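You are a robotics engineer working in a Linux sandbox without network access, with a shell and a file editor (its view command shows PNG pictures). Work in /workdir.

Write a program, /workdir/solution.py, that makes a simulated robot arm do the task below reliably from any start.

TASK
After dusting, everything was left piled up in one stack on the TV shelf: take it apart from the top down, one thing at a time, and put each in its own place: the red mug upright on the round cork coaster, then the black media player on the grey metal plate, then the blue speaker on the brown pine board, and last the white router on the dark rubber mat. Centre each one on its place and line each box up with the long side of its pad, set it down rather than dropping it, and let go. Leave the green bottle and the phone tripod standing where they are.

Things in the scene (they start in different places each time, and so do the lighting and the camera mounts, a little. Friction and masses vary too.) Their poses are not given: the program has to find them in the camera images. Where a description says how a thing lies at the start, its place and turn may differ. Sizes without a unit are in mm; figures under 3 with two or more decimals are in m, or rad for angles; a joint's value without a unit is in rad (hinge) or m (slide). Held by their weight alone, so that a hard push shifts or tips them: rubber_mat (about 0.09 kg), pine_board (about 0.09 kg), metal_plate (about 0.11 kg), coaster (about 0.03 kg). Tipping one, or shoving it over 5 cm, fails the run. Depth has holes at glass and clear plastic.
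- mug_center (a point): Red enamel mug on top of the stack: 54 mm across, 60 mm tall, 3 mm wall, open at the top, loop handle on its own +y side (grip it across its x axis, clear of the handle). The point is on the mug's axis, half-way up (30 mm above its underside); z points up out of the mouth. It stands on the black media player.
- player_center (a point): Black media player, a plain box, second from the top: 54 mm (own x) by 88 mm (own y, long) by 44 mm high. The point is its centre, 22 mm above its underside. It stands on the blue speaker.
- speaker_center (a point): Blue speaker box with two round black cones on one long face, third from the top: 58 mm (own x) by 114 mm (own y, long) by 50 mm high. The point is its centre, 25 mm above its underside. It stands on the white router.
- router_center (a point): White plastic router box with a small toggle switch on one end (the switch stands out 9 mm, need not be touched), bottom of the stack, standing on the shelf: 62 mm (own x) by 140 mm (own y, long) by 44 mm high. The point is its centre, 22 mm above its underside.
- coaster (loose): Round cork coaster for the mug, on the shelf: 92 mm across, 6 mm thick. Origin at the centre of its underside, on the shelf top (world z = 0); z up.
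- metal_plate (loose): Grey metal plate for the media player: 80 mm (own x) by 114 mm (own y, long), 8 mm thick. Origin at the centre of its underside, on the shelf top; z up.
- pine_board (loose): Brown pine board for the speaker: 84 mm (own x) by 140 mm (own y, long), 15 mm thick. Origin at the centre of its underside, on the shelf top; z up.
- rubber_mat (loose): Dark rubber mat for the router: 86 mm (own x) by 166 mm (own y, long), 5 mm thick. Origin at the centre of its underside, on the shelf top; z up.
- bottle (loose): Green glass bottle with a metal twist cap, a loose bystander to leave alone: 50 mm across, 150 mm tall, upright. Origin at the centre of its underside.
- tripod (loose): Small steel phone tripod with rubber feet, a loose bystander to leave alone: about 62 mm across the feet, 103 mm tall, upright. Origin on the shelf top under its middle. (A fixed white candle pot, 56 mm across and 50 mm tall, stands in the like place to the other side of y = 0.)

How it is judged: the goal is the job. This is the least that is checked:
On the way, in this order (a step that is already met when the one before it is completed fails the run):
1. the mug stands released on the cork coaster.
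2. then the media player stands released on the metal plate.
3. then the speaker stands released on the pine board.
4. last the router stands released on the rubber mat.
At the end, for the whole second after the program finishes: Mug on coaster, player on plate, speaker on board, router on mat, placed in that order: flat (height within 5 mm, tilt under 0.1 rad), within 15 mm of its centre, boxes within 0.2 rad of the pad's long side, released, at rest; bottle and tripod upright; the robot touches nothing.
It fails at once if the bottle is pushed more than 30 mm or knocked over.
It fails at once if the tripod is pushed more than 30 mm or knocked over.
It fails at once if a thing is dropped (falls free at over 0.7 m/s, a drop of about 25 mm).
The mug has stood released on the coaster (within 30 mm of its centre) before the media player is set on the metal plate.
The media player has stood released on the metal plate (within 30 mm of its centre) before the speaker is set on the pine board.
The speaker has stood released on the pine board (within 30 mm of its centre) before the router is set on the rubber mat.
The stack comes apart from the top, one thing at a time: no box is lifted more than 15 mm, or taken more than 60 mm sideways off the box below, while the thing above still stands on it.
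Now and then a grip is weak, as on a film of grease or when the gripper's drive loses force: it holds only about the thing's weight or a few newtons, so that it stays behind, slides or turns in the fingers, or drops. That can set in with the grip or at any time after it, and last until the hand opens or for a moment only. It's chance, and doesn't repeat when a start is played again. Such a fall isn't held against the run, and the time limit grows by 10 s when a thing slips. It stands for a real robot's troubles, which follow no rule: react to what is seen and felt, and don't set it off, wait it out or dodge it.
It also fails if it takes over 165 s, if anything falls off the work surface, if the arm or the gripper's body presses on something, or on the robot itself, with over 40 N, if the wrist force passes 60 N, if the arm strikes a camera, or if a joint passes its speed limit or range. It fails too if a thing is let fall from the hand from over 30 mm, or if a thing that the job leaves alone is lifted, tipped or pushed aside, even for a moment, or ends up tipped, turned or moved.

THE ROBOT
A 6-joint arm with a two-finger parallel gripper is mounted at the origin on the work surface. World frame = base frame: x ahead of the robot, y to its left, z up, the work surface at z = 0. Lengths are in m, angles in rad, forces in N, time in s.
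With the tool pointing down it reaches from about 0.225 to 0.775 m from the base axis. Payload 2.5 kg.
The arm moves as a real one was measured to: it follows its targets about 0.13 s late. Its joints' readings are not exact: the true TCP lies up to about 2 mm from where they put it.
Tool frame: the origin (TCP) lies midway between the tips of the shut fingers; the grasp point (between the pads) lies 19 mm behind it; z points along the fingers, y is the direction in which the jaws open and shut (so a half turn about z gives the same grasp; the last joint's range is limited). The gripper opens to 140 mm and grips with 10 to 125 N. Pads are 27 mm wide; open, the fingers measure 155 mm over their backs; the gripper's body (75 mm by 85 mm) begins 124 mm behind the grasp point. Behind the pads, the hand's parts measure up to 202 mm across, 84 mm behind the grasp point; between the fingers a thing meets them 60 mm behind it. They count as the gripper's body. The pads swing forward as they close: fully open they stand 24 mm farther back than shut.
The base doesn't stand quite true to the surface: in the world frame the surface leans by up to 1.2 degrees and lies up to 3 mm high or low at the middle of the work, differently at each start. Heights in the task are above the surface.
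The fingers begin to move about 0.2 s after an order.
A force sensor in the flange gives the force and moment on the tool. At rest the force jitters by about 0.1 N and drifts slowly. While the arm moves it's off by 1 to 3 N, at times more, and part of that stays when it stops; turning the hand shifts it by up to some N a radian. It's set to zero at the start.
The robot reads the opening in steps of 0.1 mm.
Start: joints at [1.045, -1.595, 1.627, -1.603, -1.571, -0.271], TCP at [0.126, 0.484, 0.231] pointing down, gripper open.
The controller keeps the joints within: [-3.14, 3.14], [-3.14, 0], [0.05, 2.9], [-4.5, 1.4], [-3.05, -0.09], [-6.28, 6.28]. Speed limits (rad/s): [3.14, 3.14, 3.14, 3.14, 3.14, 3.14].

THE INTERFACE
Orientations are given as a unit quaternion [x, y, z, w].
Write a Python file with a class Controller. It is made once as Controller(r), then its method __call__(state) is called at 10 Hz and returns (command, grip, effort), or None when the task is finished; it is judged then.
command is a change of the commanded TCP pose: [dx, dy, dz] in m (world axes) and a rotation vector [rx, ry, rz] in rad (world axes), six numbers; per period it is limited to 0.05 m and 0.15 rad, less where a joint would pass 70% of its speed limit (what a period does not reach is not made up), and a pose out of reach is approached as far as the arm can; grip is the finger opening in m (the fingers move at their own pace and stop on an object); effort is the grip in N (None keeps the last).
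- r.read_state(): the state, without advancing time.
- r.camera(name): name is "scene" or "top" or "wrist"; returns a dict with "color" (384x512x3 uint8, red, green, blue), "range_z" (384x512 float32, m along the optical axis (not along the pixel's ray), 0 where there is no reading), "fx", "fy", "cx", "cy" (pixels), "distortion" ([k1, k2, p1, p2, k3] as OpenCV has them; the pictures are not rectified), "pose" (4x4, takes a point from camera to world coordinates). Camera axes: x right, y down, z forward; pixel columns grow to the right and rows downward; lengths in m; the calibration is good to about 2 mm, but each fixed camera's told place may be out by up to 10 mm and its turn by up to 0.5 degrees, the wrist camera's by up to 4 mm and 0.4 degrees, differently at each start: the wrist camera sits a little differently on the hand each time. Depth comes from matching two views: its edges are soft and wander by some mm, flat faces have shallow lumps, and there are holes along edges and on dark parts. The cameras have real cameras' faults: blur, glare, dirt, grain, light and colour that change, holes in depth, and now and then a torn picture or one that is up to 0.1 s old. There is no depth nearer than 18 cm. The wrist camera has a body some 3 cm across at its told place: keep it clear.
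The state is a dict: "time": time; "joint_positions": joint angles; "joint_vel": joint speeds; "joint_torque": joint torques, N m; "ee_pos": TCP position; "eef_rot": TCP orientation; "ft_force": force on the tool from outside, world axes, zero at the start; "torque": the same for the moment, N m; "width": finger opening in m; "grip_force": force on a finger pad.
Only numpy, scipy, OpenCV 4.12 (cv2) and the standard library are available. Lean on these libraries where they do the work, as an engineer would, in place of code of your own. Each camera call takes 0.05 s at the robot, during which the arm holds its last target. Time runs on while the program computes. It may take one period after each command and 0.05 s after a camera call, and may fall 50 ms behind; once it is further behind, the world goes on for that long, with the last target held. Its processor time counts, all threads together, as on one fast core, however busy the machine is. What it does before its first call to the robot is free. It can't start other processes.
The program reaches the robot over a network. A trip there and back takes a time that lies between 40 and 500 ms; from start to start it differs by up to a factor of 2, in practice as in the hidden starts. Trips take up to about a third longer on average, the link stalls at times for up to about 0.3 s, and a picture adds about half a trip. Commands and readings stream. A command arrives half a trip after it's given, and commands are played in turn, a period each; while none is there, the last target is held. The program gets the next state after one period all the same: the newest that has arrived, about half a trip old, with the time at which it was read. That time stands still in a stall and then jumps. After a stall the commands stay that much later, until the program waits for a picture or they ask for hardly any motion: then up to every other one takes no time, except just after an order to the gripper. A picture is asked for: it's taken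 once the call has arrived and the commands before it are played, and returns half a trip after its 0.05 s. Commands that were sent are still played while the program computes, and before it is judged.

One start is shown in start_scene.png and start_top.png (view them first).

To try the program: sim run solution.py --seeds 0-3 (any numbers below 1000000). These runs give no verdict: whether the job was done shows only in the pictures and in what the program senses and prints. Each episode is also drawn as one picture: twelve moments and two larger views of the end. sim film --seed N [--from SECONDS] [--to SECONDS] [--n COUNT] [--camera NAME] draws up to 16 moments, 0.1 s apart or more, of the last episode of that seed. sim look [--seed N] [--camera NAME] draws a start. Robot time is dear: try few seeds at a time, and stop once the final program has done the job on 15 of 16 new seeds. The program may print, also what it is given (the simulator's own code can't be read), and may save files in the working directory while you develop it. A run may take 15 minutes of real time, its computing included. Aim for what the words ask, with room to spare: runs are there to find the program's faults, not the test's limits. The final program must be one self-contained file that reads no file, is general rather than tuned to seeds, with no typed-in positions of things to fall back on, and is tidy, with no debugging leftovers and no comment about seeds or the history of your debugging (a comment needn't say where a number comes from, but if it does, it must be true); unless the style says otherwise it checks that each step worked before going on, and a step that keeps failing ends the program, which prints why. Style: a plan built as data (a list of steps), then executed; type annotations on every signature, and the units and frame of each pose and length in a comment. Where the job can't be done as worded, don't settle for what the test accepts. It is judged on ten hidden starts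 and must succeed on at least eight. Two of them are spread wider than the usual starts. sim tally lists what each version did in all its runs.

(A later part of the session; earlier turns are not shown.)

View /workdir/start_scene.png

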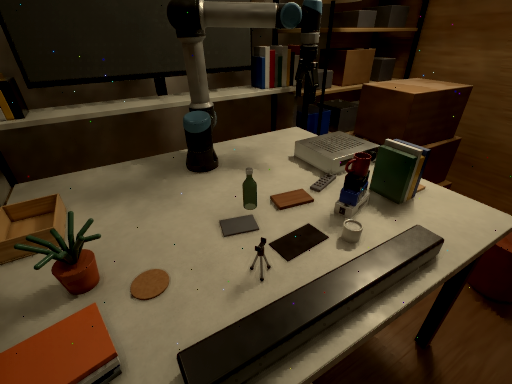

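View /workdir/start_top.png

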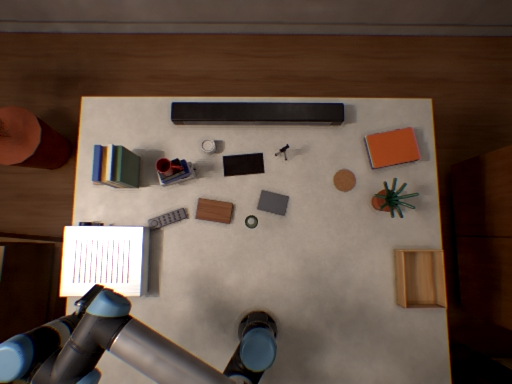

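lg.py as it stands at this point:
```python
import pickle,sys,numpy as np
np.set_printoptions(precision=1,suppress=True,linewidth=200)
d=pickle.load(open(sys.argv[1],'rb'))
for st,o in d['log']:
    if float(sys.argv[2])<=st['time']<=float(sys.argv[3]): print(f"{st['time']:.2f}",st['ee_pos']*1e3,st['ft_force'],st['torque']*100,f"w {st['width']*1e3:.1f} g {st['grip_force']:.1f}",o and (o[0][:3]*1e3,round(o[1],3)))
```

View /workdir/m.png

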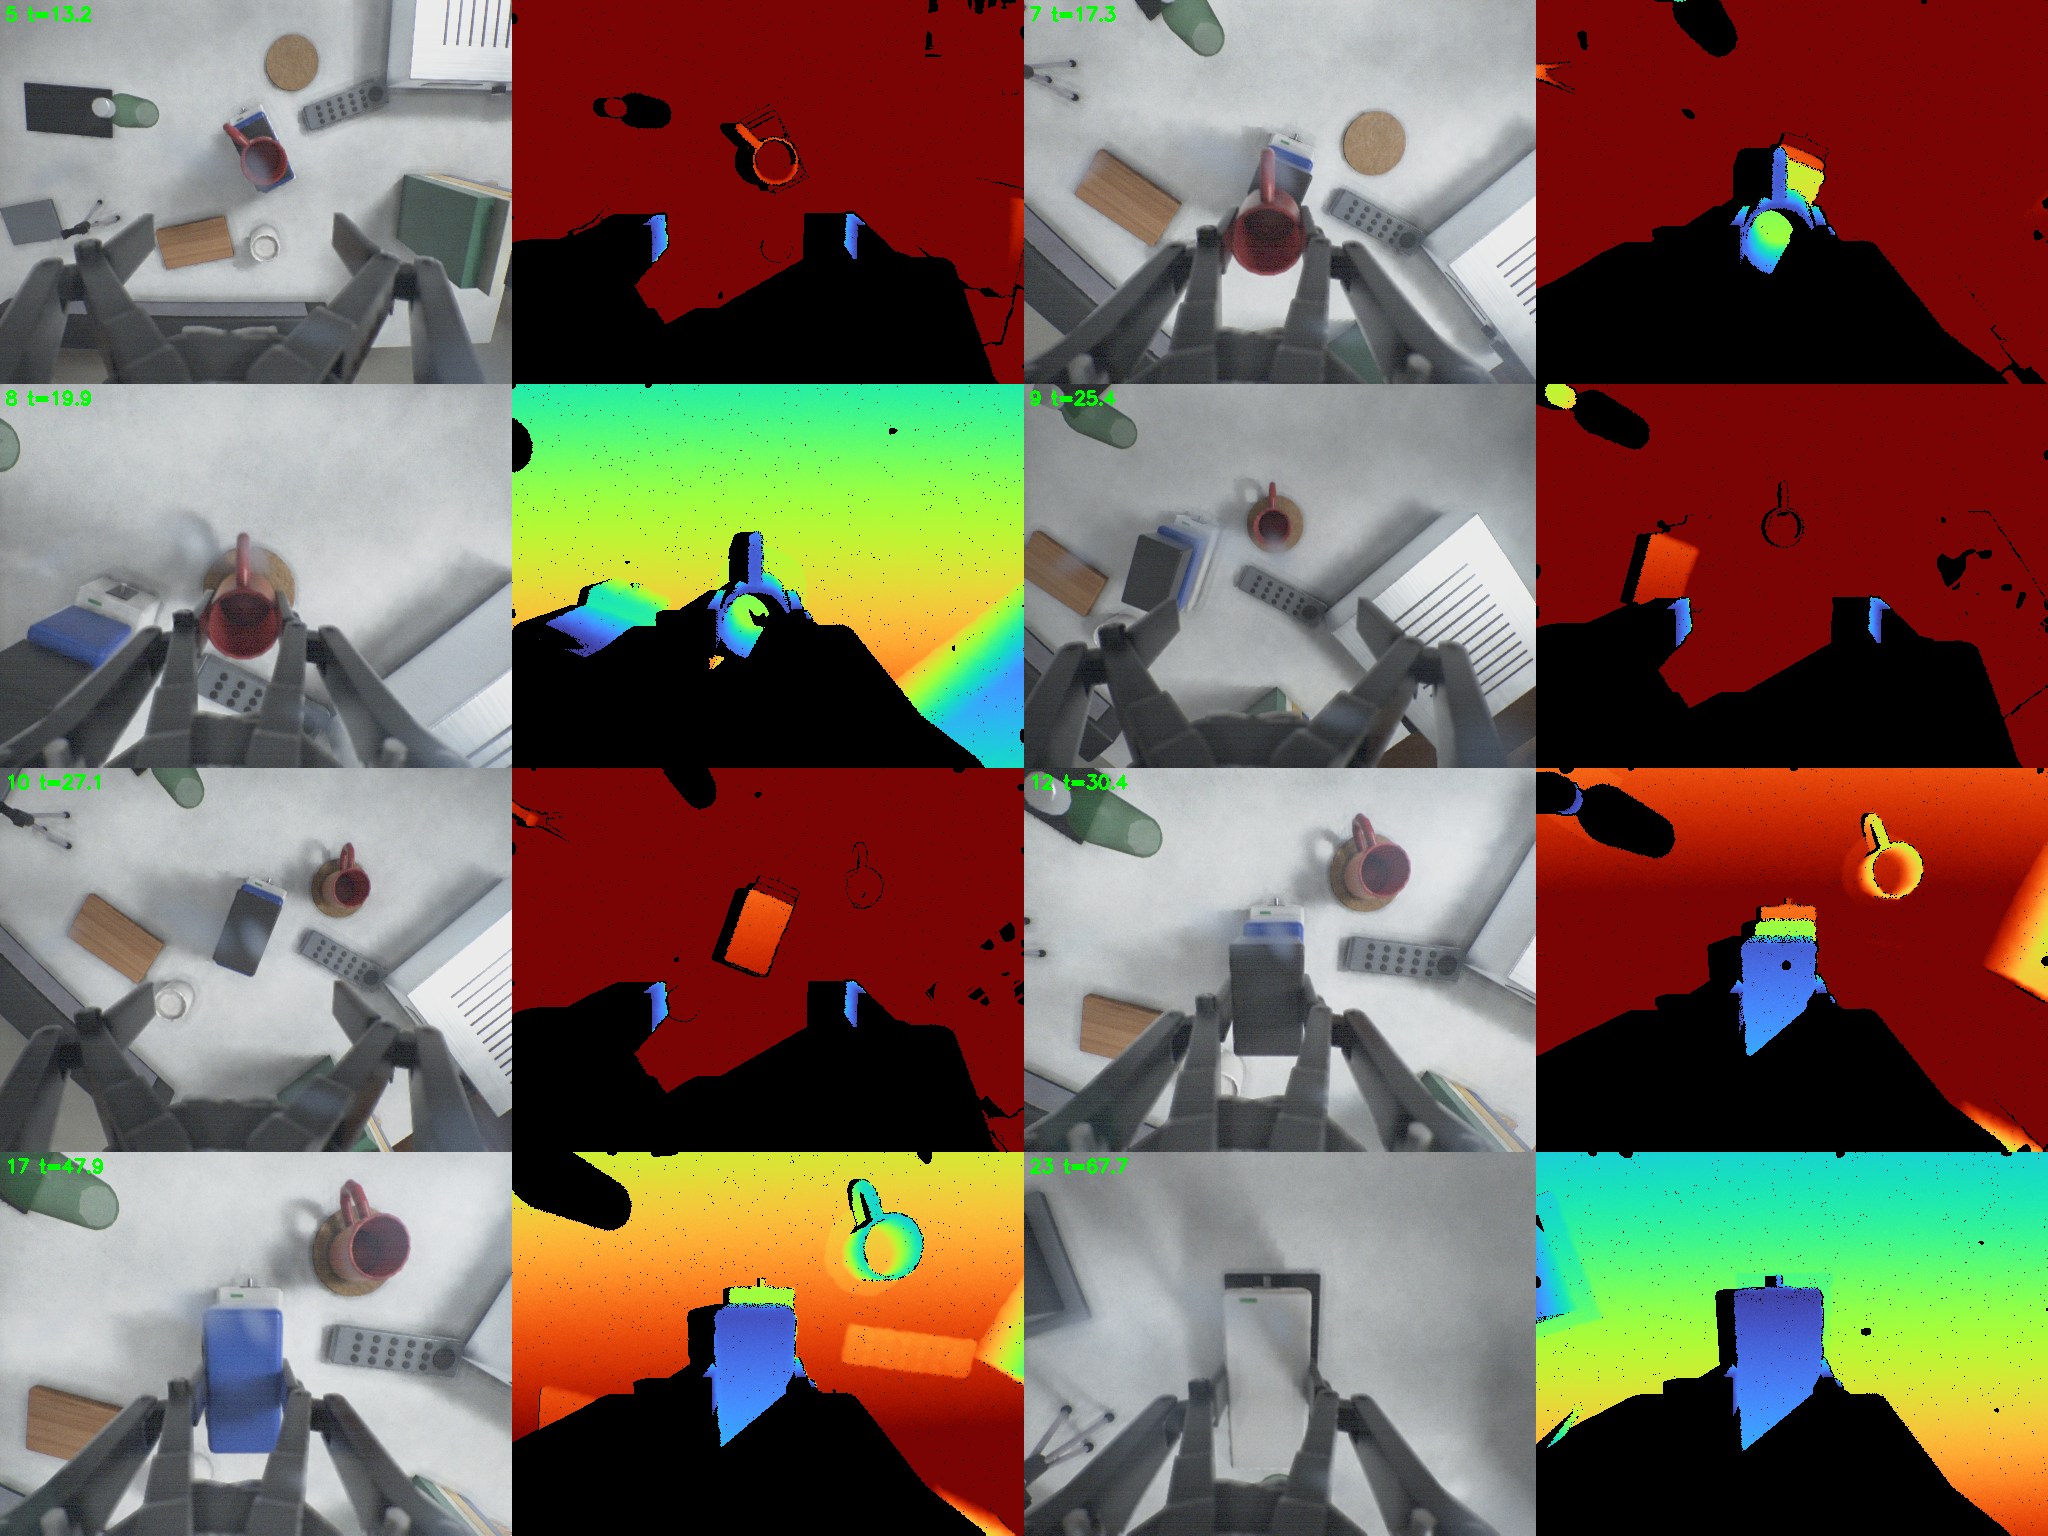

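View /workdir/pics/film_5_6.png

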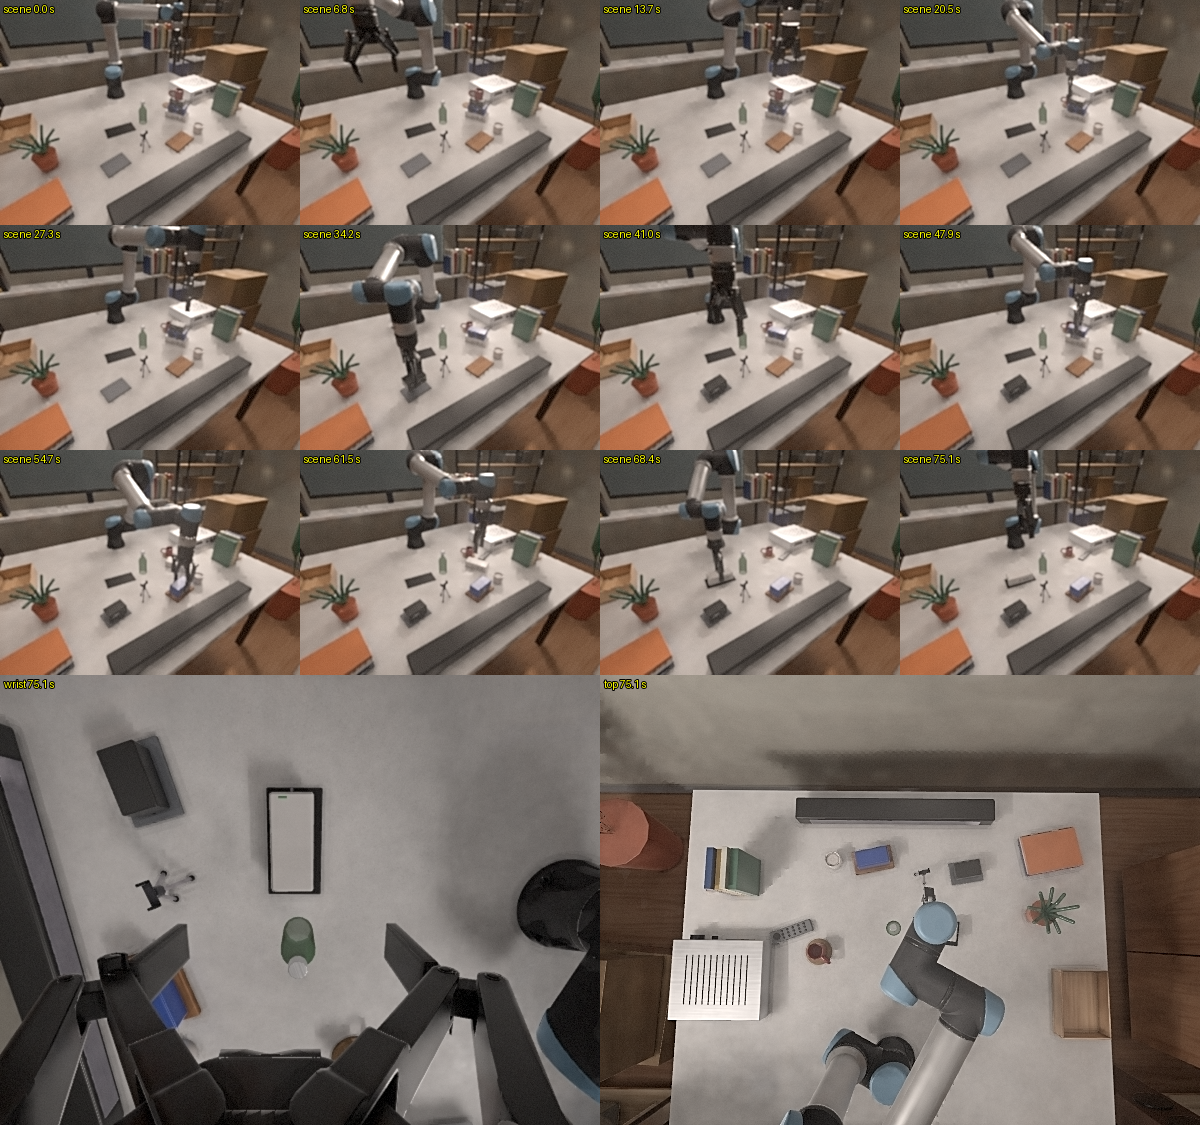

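```bash
cd /workdir; python3 lg.py data/r4_*.pkl 0 80 | python3 -c "
import sys,re
L=sys.stdin.read().splitlines()
f=[float(re.findall(r'\[(.*?)\]',l)[1].split()[2]) for l in L]
for i,l in enumerate(L):
    if max(f[i:i+4])>6 and min(f[max(0,i-4):i+1])<6: print(l)
"; python3 lg.py data/r4_*.pkl 14.5 17.6;python3 lg.py data/r4_*.pkl 46 48.2; python3 lg.py data/r4_*.pkl 61.5 64.5
```

```text
22.09 [363.8 261.9  28.6] [-4.2 -4.7 -1. ] [-12.3   8.4  16. ] w 51.6 g 40.4 (array([-0. ,  0. , -0.4]), 0.0)
22.19 [363.8 261.9  28.2] [-4.1 -4.4 -0.4] [-11.5   8.9  16.5] w 51.6 g 40.4 (array([-0. ,  0. , -0.4]), 0.0)
22.29 [363.9 262.   27.9] [-5.2 -5.   5.1] [-24.   58.4  19. ] w 51.7 g 40.9 (array([0., 0., 0.]), 0.0)
22.39 [364.2 262.1  27.8] [-6.7 -6.  11.3] [-37.3 113.   20.2] w 51.7 g 41.5 (array([0., 0., 0.]), 0.0)
22.49 [364.4 262.2  27.8] [-7.2 -5.9 14.9] [-45.  141.8  20.6] w 51.7 g 41.8 (array([0., 0., 0.]), 0.0)
22.59 [364.4 262.2  27.8] [-7.5 -5.9 15.2] [-45.9 145.6  20.4] w 51.7 g 41.8 (array([0., 0., 0.]), 0.0)
22.69 [364.4 262.2  27.8] [-7.3 -5.9 15.2] [-47.1 148.4  20.9] w 51.7 g 41.9 (array([0., 0., 0.]), 0.0)
53.52 [690.6  78.6  29.2] [-1.3 -5.5 -2.9] [-16.    2.2  20.6] w 56.8 g 41.7 (array([-0. ,  0. , -0.4]), 0.0)
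53.62 [690.6  78.6  29. ] [-2.  -5.5  2.1] [-15.1  50.9  20.2] w 56.8 g 42.1 (array([0., 0., 0.]), 0.0)
53.73 [690.8  78.6  28.9] [-2.9 -5.7  5.4] [-16.3  89.9  19.8] w 56.8 g 42.4 (array([0., 0., 0.]), 0.0)
53.83 [690.9  78.6  28.9] [-3.3 -5.6  6.7] [-16.9 104.3  20. ] w 56.8 g 42.5 (array([0., 0., 0.]), 0.0)
53.92 [690.9  78.6  28.9] [-3.4 -5.5  6.8] [-16.8 106.6  18.8] w 56.8 g 42.5 (array([0., 0., 0.]), 0.0)
54.02 [690.9  78.6  28.9] [-3.  -5.4  6.5] [-16.8 107.3  19.9] w 56.8 g 42.5 (array([0., 0., 0.]), 0.0)
54.12 [690.9  78.6  28.9] [-3.3 -5.7  6.8] [-16.1 107.3  19.8] w 56.8 g 42.5 (array([0., 0., 0.]), 0.0)
69.52 [ 438.8 -145.3   15.8] [-2.4 -5.6 -2.3] [-17.7   4.4  19.7] w 60.8 g 42.1 (array([-0. ,  0. , -0.4]), 0.0)
69.62 [ 438.9 -145.3   15.4] [-2.3 -5.3 -2.2] [-17.3   5.4  20.3] w 60.8 g 42.1 (array([-0. ,  0. , -0.4]), 0.0)
69.72 [ 438.8 -145.3   15. ] [-2.4 -5.2 -2.4] [-17.6   4.5  20.5] w 60.8 g 42.1 (array([-0. ,  0. , -0.4]), 0.0)
69.82 [ 438.9 -145.3   14.8] [-5.9 -2.4  7.9] [ 62.7 123.9  17. ] w 60.8 g 43.0 (array([0., 0., 0.]), 0.0)
69.92 [ 438.9 -145.3   14.7] [-10.4   0.1  17.5] [142.7 260.7  13.4] w 60.8 g 43.9 (array([0., 0., 0.]), 0.0)
70.02 [ 438.9 -145.3   14.6] [-14.4   2.5  27.5] [224.3 401.2  10.5] w 60.8 g 44.8 (array([0., 0., 0.]), 0.0)
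70.12 [ 439.  -145.4   14.6] [-17.8   4.4  36.8] [301.  533.4   6.8] w 60.9 g 45.5 (array([0., 0., 0.]), 0.0)
14.59 [513.5 207.2 282.5] [-3.6 -4.5  0.9] [-12.7  12.   17.3] w 77.9 g 0.0 (array([ -0.1,   0. , -11.7]), 0.078)
14.69 [513.3 207.3 278.9] [-3.3 -5.2  1.2] [-14.4   8.9  15.8] w 77.9 g 0.0 (array([ -0.2,   0. , -15. ]), 0.078)
14.79 [513.2 207.4 271.1] [-4.3 -4.4  0.9] [-13.1   8.2  16.9] w 77.9 g 0.0 (array([ -0.2,   0. , -17.2]), 0.078)
14.89 [513.2 207.4 259.3] [-4.3 -4.3  1.1] [-11.4   8.7  16. ] w 77.9 g 0.0 (array([ -0.2,   0. , -17.9]), 0.078)
14.99 [513.  207.4 244.3] [-4.  -5.1  1.3] [-15.7   7.4  15.8] w 77.9 g 0.0 (array([ -0.2,   0. , -17.2]), 0.078)
15.09 [512.9 207.5 227.4] [-3.7 -5.1  1.1] [-14.2   8.2  17.4] w 77.9 g 0.0 (array([ -0.2,   0. , -15. ]), 0.078)
15.19 [512.7 207.5 210. ] [-2.9 -4.4 -0.3] [-11.5   8.8  15.5] w 77.9 g 0.0 (array([ -0.1,   0. , -11.7]), 0.078)
15.29 [512.4 207.6 193.3] [-4.  -5.2  0.3] [-14.2   8.   16.4] w 77.9 g 0.0 (array([-0.1,  0. , -7.4]), 0.078)
15.39 [512.2 207.6 178.9] [-3.3 -4.1 -0.4] [-14.4   8.2  15.9] w 77.9 g 0.0 (array([-0. ,  0. , -2.5]), 0.078)
15.49 [512.  207.6 167.8] [-4.  -5.2 -0.5] [-13.9   8.7  17.6] w 77.9 g 0.0 (array([0., 0., 0.]), 0.078)
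15.59 [511.8 207.6 161. ] [-3.8 -4.8 -0.4] [-14.    8.5  17.2] w 77.9 g 0.0 (array([0., 0., 0.]), 0.078)
15.69 [511.8 207.6 158.3] [-3.7 -4.6  0.5] [-12.3   8.5  15.8] w 77.9 g 0.0 (array([0., 0., 0.]), 0.078)
15.79 [511.8 207.6 157.7] [-3.3 -4.2  0.6] [-11.5   8.7  15.8] w 77.9 g 0.0 (array([0., 0., 0.]), 0.0)
15.89 [511.9 207.6 157.5] [-3.7 -4.2  0.3] [-13.4   8.5  14.9] w 77.9 g 0.0 (array([0., 0., 0.]), 0.0)
15.99 [511.9 207.6 157.5] [-3.5 -4.3  0.1] [-13.6   8.2  14.8] w 77.9 g 0.0 (array([0., 0., 0.]), 0.0)
16.09 [511.9 207.6 157.5] [-3.4 -4.1 -0.1] [-12.7   6.5  15. ] w 73.9 g 0.0 (array([0., 0., 0.]), 0.0)
16.19 [512.  207.7 157.6] [-3.  -3.1  3.6] [33.3 -1.6 13.3] w 51.6 g 40.4 (array([0., 0., 0.]), 0.0)
16.29 [512.  207.7 157.7] [-3.3 -4.2  2.4] [-3.9 12.  15.3] w 51.6 g 40.8 (array([ 0.1, -0. ,  5. ]), 0.0)
16.56 [512.  207.7 157.7] [-3.2 -4.2  2.3] [-2.8  8.3 15.2] w 51.6 g 40.8 (array([ 0.1, -0. , 10. ]), 0.0)
16.66 [511.7 207.6 159.2] [-3.2 -5.1 -1.7] [-15.1   8.1  14.8] w 51.6 g 40.4 (array([ 0.1, -0. ,  5. ]), 0.0)
16.76 [511.8 207.6 164.6] [-3.8 -5.4 -2.4] [-16.1   8.9  17. ] w 51.6 g 40.4 (array([0., 0., 0.]), 0.0)
16.86 [512.  207.6 172.1] [-3.8 -4.1 -0.4] [-16.2   9.3  18.2] w 51.6 g 40.4 (array([0., 0., 0.]), 0.0)
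16.96 [512.2 207.6 176.3] [-3.9 -4.7 -0.3] [-14.7   8.2  17.6] w 51.6 g 40.4 (array([0., 0., 0.]), 0.0)
17.05 [512.1 207.6 177.2] [-3.8 -4.8 -1.2] [-15.5   8.3  15.7] w 51.6 g 40.4 (array([0., 0., 0.]), 0.0)
17.05 [512.1 207.6 177.2] [-3.8 -4.8 -1.2] [-15.5   8.3  15.7] w 51.6 g 40.4 (array([0., 0., 0.]), 0.0)
17.26 [512.  207.6 177.4] [-3.6 -4.6 -1.6] [-14.7   7.2  15.4] w 51.6 g 40.4 (array([ 0.1, -0. ,  5.5]), 0.0)
17.53 [512.  207.6 177.4] [-3.2 -4.2 -1.7] [-15.7   6.1  15.6] w 51.6 g 40.4 (array([ 0.1, -0. , 13.3]), 0.0)
46.08 [510.7 209.8  66. ] [-4.6 -3.5 -0.6] [-11.9   9.   13.6] w 81.9 g 0.0 (array([0., 0., 0.]), 0.082)
46.17 [510.7 209.8  61.9] [-4.6 -3.5  0.1] [-10.6  11.3  15.1] w 81.9 g 0.0 (array([0., 0., 0.]), 0.082)
46.27 [510.6 209.8  60.6] [-4.4 -3.9 -0. ] [-12.    9.8  13.5] w 81.9 g 0.0 (array([0., 0., 0.]), 0.082)
46.38 [510.7 209.9  60.4] [-4.7 -3.7  0.3] [-12.1  10.1  13.6] w 81.9 g 0.0 (array([0., 0., 0.]), 0.0)
46.48 [510.7 209.9  60.3] [-4.4 -3.8  0.4] [-13.   10.3  13.2] w 81.9 g 0.0 (array([0., 0., 0.]), 0.0)
46.58 [510.7 209.9  60.3] [-4.6 -3.6  0.3] [-12.   10.   12.7] w 81.9 g 0.0 (array([0., 0., 0.]), 0.0)
46.67 [510.7 209.9  60.3] [-4.6 -3.7  0.2] [-12.3  10.8  13. ] w 81.9 g 0.0 (array([0., 0., 0.]), 0.0)
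46.77 [510.7 209.8  60.3] [-4.3 -3.6 -0.1] [-12.7   9.5  13.6] w 67.9 g 0.0 (array([0., 0., 0.]), 0.0)
46.88 [510.9 209.9  60.6] [-4.7 -3.4  3.9] [-9.9 16.1 14.8] w 56.8 g 42.3 (array([0., 0., 0.]), 0.0)
46.98 [510.9 209.9  60.6] [-4.6 -3.1  3. ] [-5.6 11.3 14.9] w 56.8 g 42.3 (array([ 0.1, -0. ,  5. ]), 0.0)
47.30 [510.9 209.9  60.6] [-4.4 -2.6  2.1] [-4.5  3.7 15.1] w 56.8 g 42.3 (array([ 0.1, -0. , 10. ]), 0.0)
47.40 [510.4 209.8  61.8] [-4.7 -3.3 -3.7] [-12.4  12.4  13. ] w 56.8 g 41.7 (array([ 0.1, -0. ,  5. ]), 0.0)
47.50 [510.4 209.8  67.2] [-4.7 -3.6 -4.4] [-14.5  10.7  12.7] w 56.8 g 41.7 (array([0., 0., 0.]), 0.0)
47.60 [510.7 209.8  74.7] [-4.2 -4.2 -3.3] [-14.9   8.3  12.9] w 56.8 g 41.7 (array([0., 0., 0.]), 0.0)
47.70 [510.9 209.8  78.9] [-3.9 -4.2 -2.9] [-14.    7.8  10.8] w 56.8 g 41.7 (array([0., 0., 0.]), 0.0)
47.80 [510.7 209.8  79.8] [-4.  -4.  -3.8] [-14.6   9.6  12.2] w 56.8 g 41.7 (array([0., 0., 0.]), 0.0)
47.90 [510.7 209.8  80. ] [-3.9 -4.  -3.4] [-14.    8.3  12.4] w 56.8 g 41.7 (array([ 0.1, -0. ,  5.1]), 0.0)
48.16 [510.7 209.8  80. ] [-4.4 -3.8 -3.2] [-13.5   6.8  12.2] w 56.8 g 41.7 (array([ 0.1, -0. , 14.6]), 0.0)
61.54 [510.3 211.5 115.8] [-5.4 -2.2 -0.7] [-9.2  9.1 13.1] w 86.0 g 0.0 (array([ -0.2,   0. , -17. ]), 0.086)
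61.64 [510.1 211.6  97.3] [-2.8 -3.2  0.5] [-12.    9.4  12.4] w 86.0 g 0.0 (array([ -0.2,   0. , -15.4]), 0.086)
61.74 [509.9 211.6  79.4] [-4.4 -2.8  0.9] [-12.5   9.7  13.1] w 86.0 g 0.0 (array([ -0.1,   0. , -13.3]), 0.086)
61.84 [509.7 211.6  62.7] [-4.3 -4.6  0. ] [-11.8  10.6  12.5] w 86.0 g 0.0 (array([ -0.1,   0. , -10.8]), 0.086)
61.94 [509.5 211.7  47.6] [-4.9 -3.3  1.1] [-9.4 10.1 13.6] w 86.0 g 0.0 (array([-0.1,  0. , -7.9]), 0.086)
62.04 [509.3 211.7  34.7] [-4.4 -3.8  0.3] [-12.   10.7  12.4] w 86.0 g 0.0 (array([-0. ,  0. , -4.9]), 0.086)
62.14 [509.1 211.7  24.2] [-3.7 -4.5 -0.8] [-13.   10.   12.2] w 86.0 g 0.0 (array([-0. ,  0. , -1.6]), 0.086)
62.24 [509.  211.7  16.7] [-4.2 -3.4 -0.3] [-11.4   9.9  12.8] w 86.0 g 0.0 (array([0., 0., 0.]), 0.086)
62.34 [508.9 211.7  12.2] [-5.2 -3.5  0.2] [-10.5  11.2  13.4] w 86.0 g 0.0 (array([0., 0., 0.]), 0.086)
62.44 [508.9 211.7  10.3] [-4.7 -3.8 -0.1] [-10.7   9.7  13.8] w 86.0 g 0.0 (array([0., 0., 0.]), 0.086)
62.54 [509.  211.7  10. ] [-4.4 -3.2  0.6] [-11.   10.6  13. ] w 86.0 g 0.0 (array([0., 0., 0.]), 0.0)
62.64 [509.  211.7   9.9] [-4.4 -3.2  0.1] [-10.5  11.2  13. ] w 86.0 g 0.0 (array([0., 0., 0.]), 0.0)
62.74 [509.  211.8   9.9] [-4.5 -3.4  0.4] [-10.6  10.3  12.6] w 86.0 g 0.0 (array([0., 0., 0.]), 0.0)
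62.84 [509.  211.8   9.9] [-4.6 -3.5  0.2] [-10.1   9.4  13. ] w 81.9 g 0.0 (array([0., 0., 0.]), 0.0)
62.94 [509.2 211.8  10.1] [-1.5 -4.2  2.6] [-22.2 -77.5  13.5] w 60.8 g 42.2 (array([0., 0., 0.]), 0.0)
63.04 [509.2 211.8  10.1] [-4.5 -2.9  3.1] [-11.4  10.7  13.1] w 60.8 g 42.6 (array([ 0.1, -0. ,  5. ]), 0.0)
63.30 [509.2 211.8  10.1] [-4.2 -3.3  2.8] [-9.8  1.3 12.9] w 60.8 g 42.6 (array([ 0.1, -0. , 10. ]), 0.0)
63.40 [508.7 211.7  11.5] [-4.1 -3.2 -3.1] [-11.1  10.   13.5] w 60.8 g 42.1 (array([ 0.1, -0. ,  5. ]), 0.0)
63.50 [508.7 211.6  17.4] [-4.8 -3.6 -3.3] [-14.3  12.3  11.1] w 60.8 g 42.1 (array([0., 0., 0.]), 0.0)
63.60 [509.  211.7  24.5] [-4.2 -3.5 -1.9] [-12.   10.7  13. ] w 60.8 g 42.1 (array([0., 0., 0.]), 0.0)
63.70 [509.2 211.7  28.6] [-4.1 -3.3 -2.2] [-13.   11.5  13.7] w 60.8 g 42.1 (array([0., 0., 0.]), 0.0)
63.80 [509.1 211.7  29.5] [-4.7 -3.5 -2.8] [-14.1  11.6  13.3] w 60.8 g 42.1 (array([ 0.1, -0. ,  5.6]), 0.0)
64.06 [509.  211.7  29.7] [-4.5 -3.5 -3.2] [-12.9   8.6  13.7] w 60.8 g 42.1 (array([ 0.2, -0. , 16.1]), 0.0)
64.16 [508.8 211.6  31.6] [-4.5 -3.3 -2.6] [-11.8   8.6  14.6] w 60.8 g 42.1 (array([ 0.2, -0.1, 24.6]), 0.0)
64.26 [508.8 211.6  40. ] [-4.6 -3.8 -3.4] [-13.5   9.7  12.7] w 60.8 g 42.1 (array([ 0.3, -0.1, 30.2]), 0.0)
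64.36 [509.2 211.6  57.3] [-4.8 -2.9 -3.9] [-13.7   9.2  12.8] w 60.8 g 42.1 (array([ 0.3, -0.1, 32.2]), 0.0)
64.46 [509.8 211.6  82.3] [-3.9 -3.8 -2.8] [-12.7  14.3  13.5] w 60.8 g 42.1 (array([ 0.3, -0.1, 30.2]), 0.0)
```

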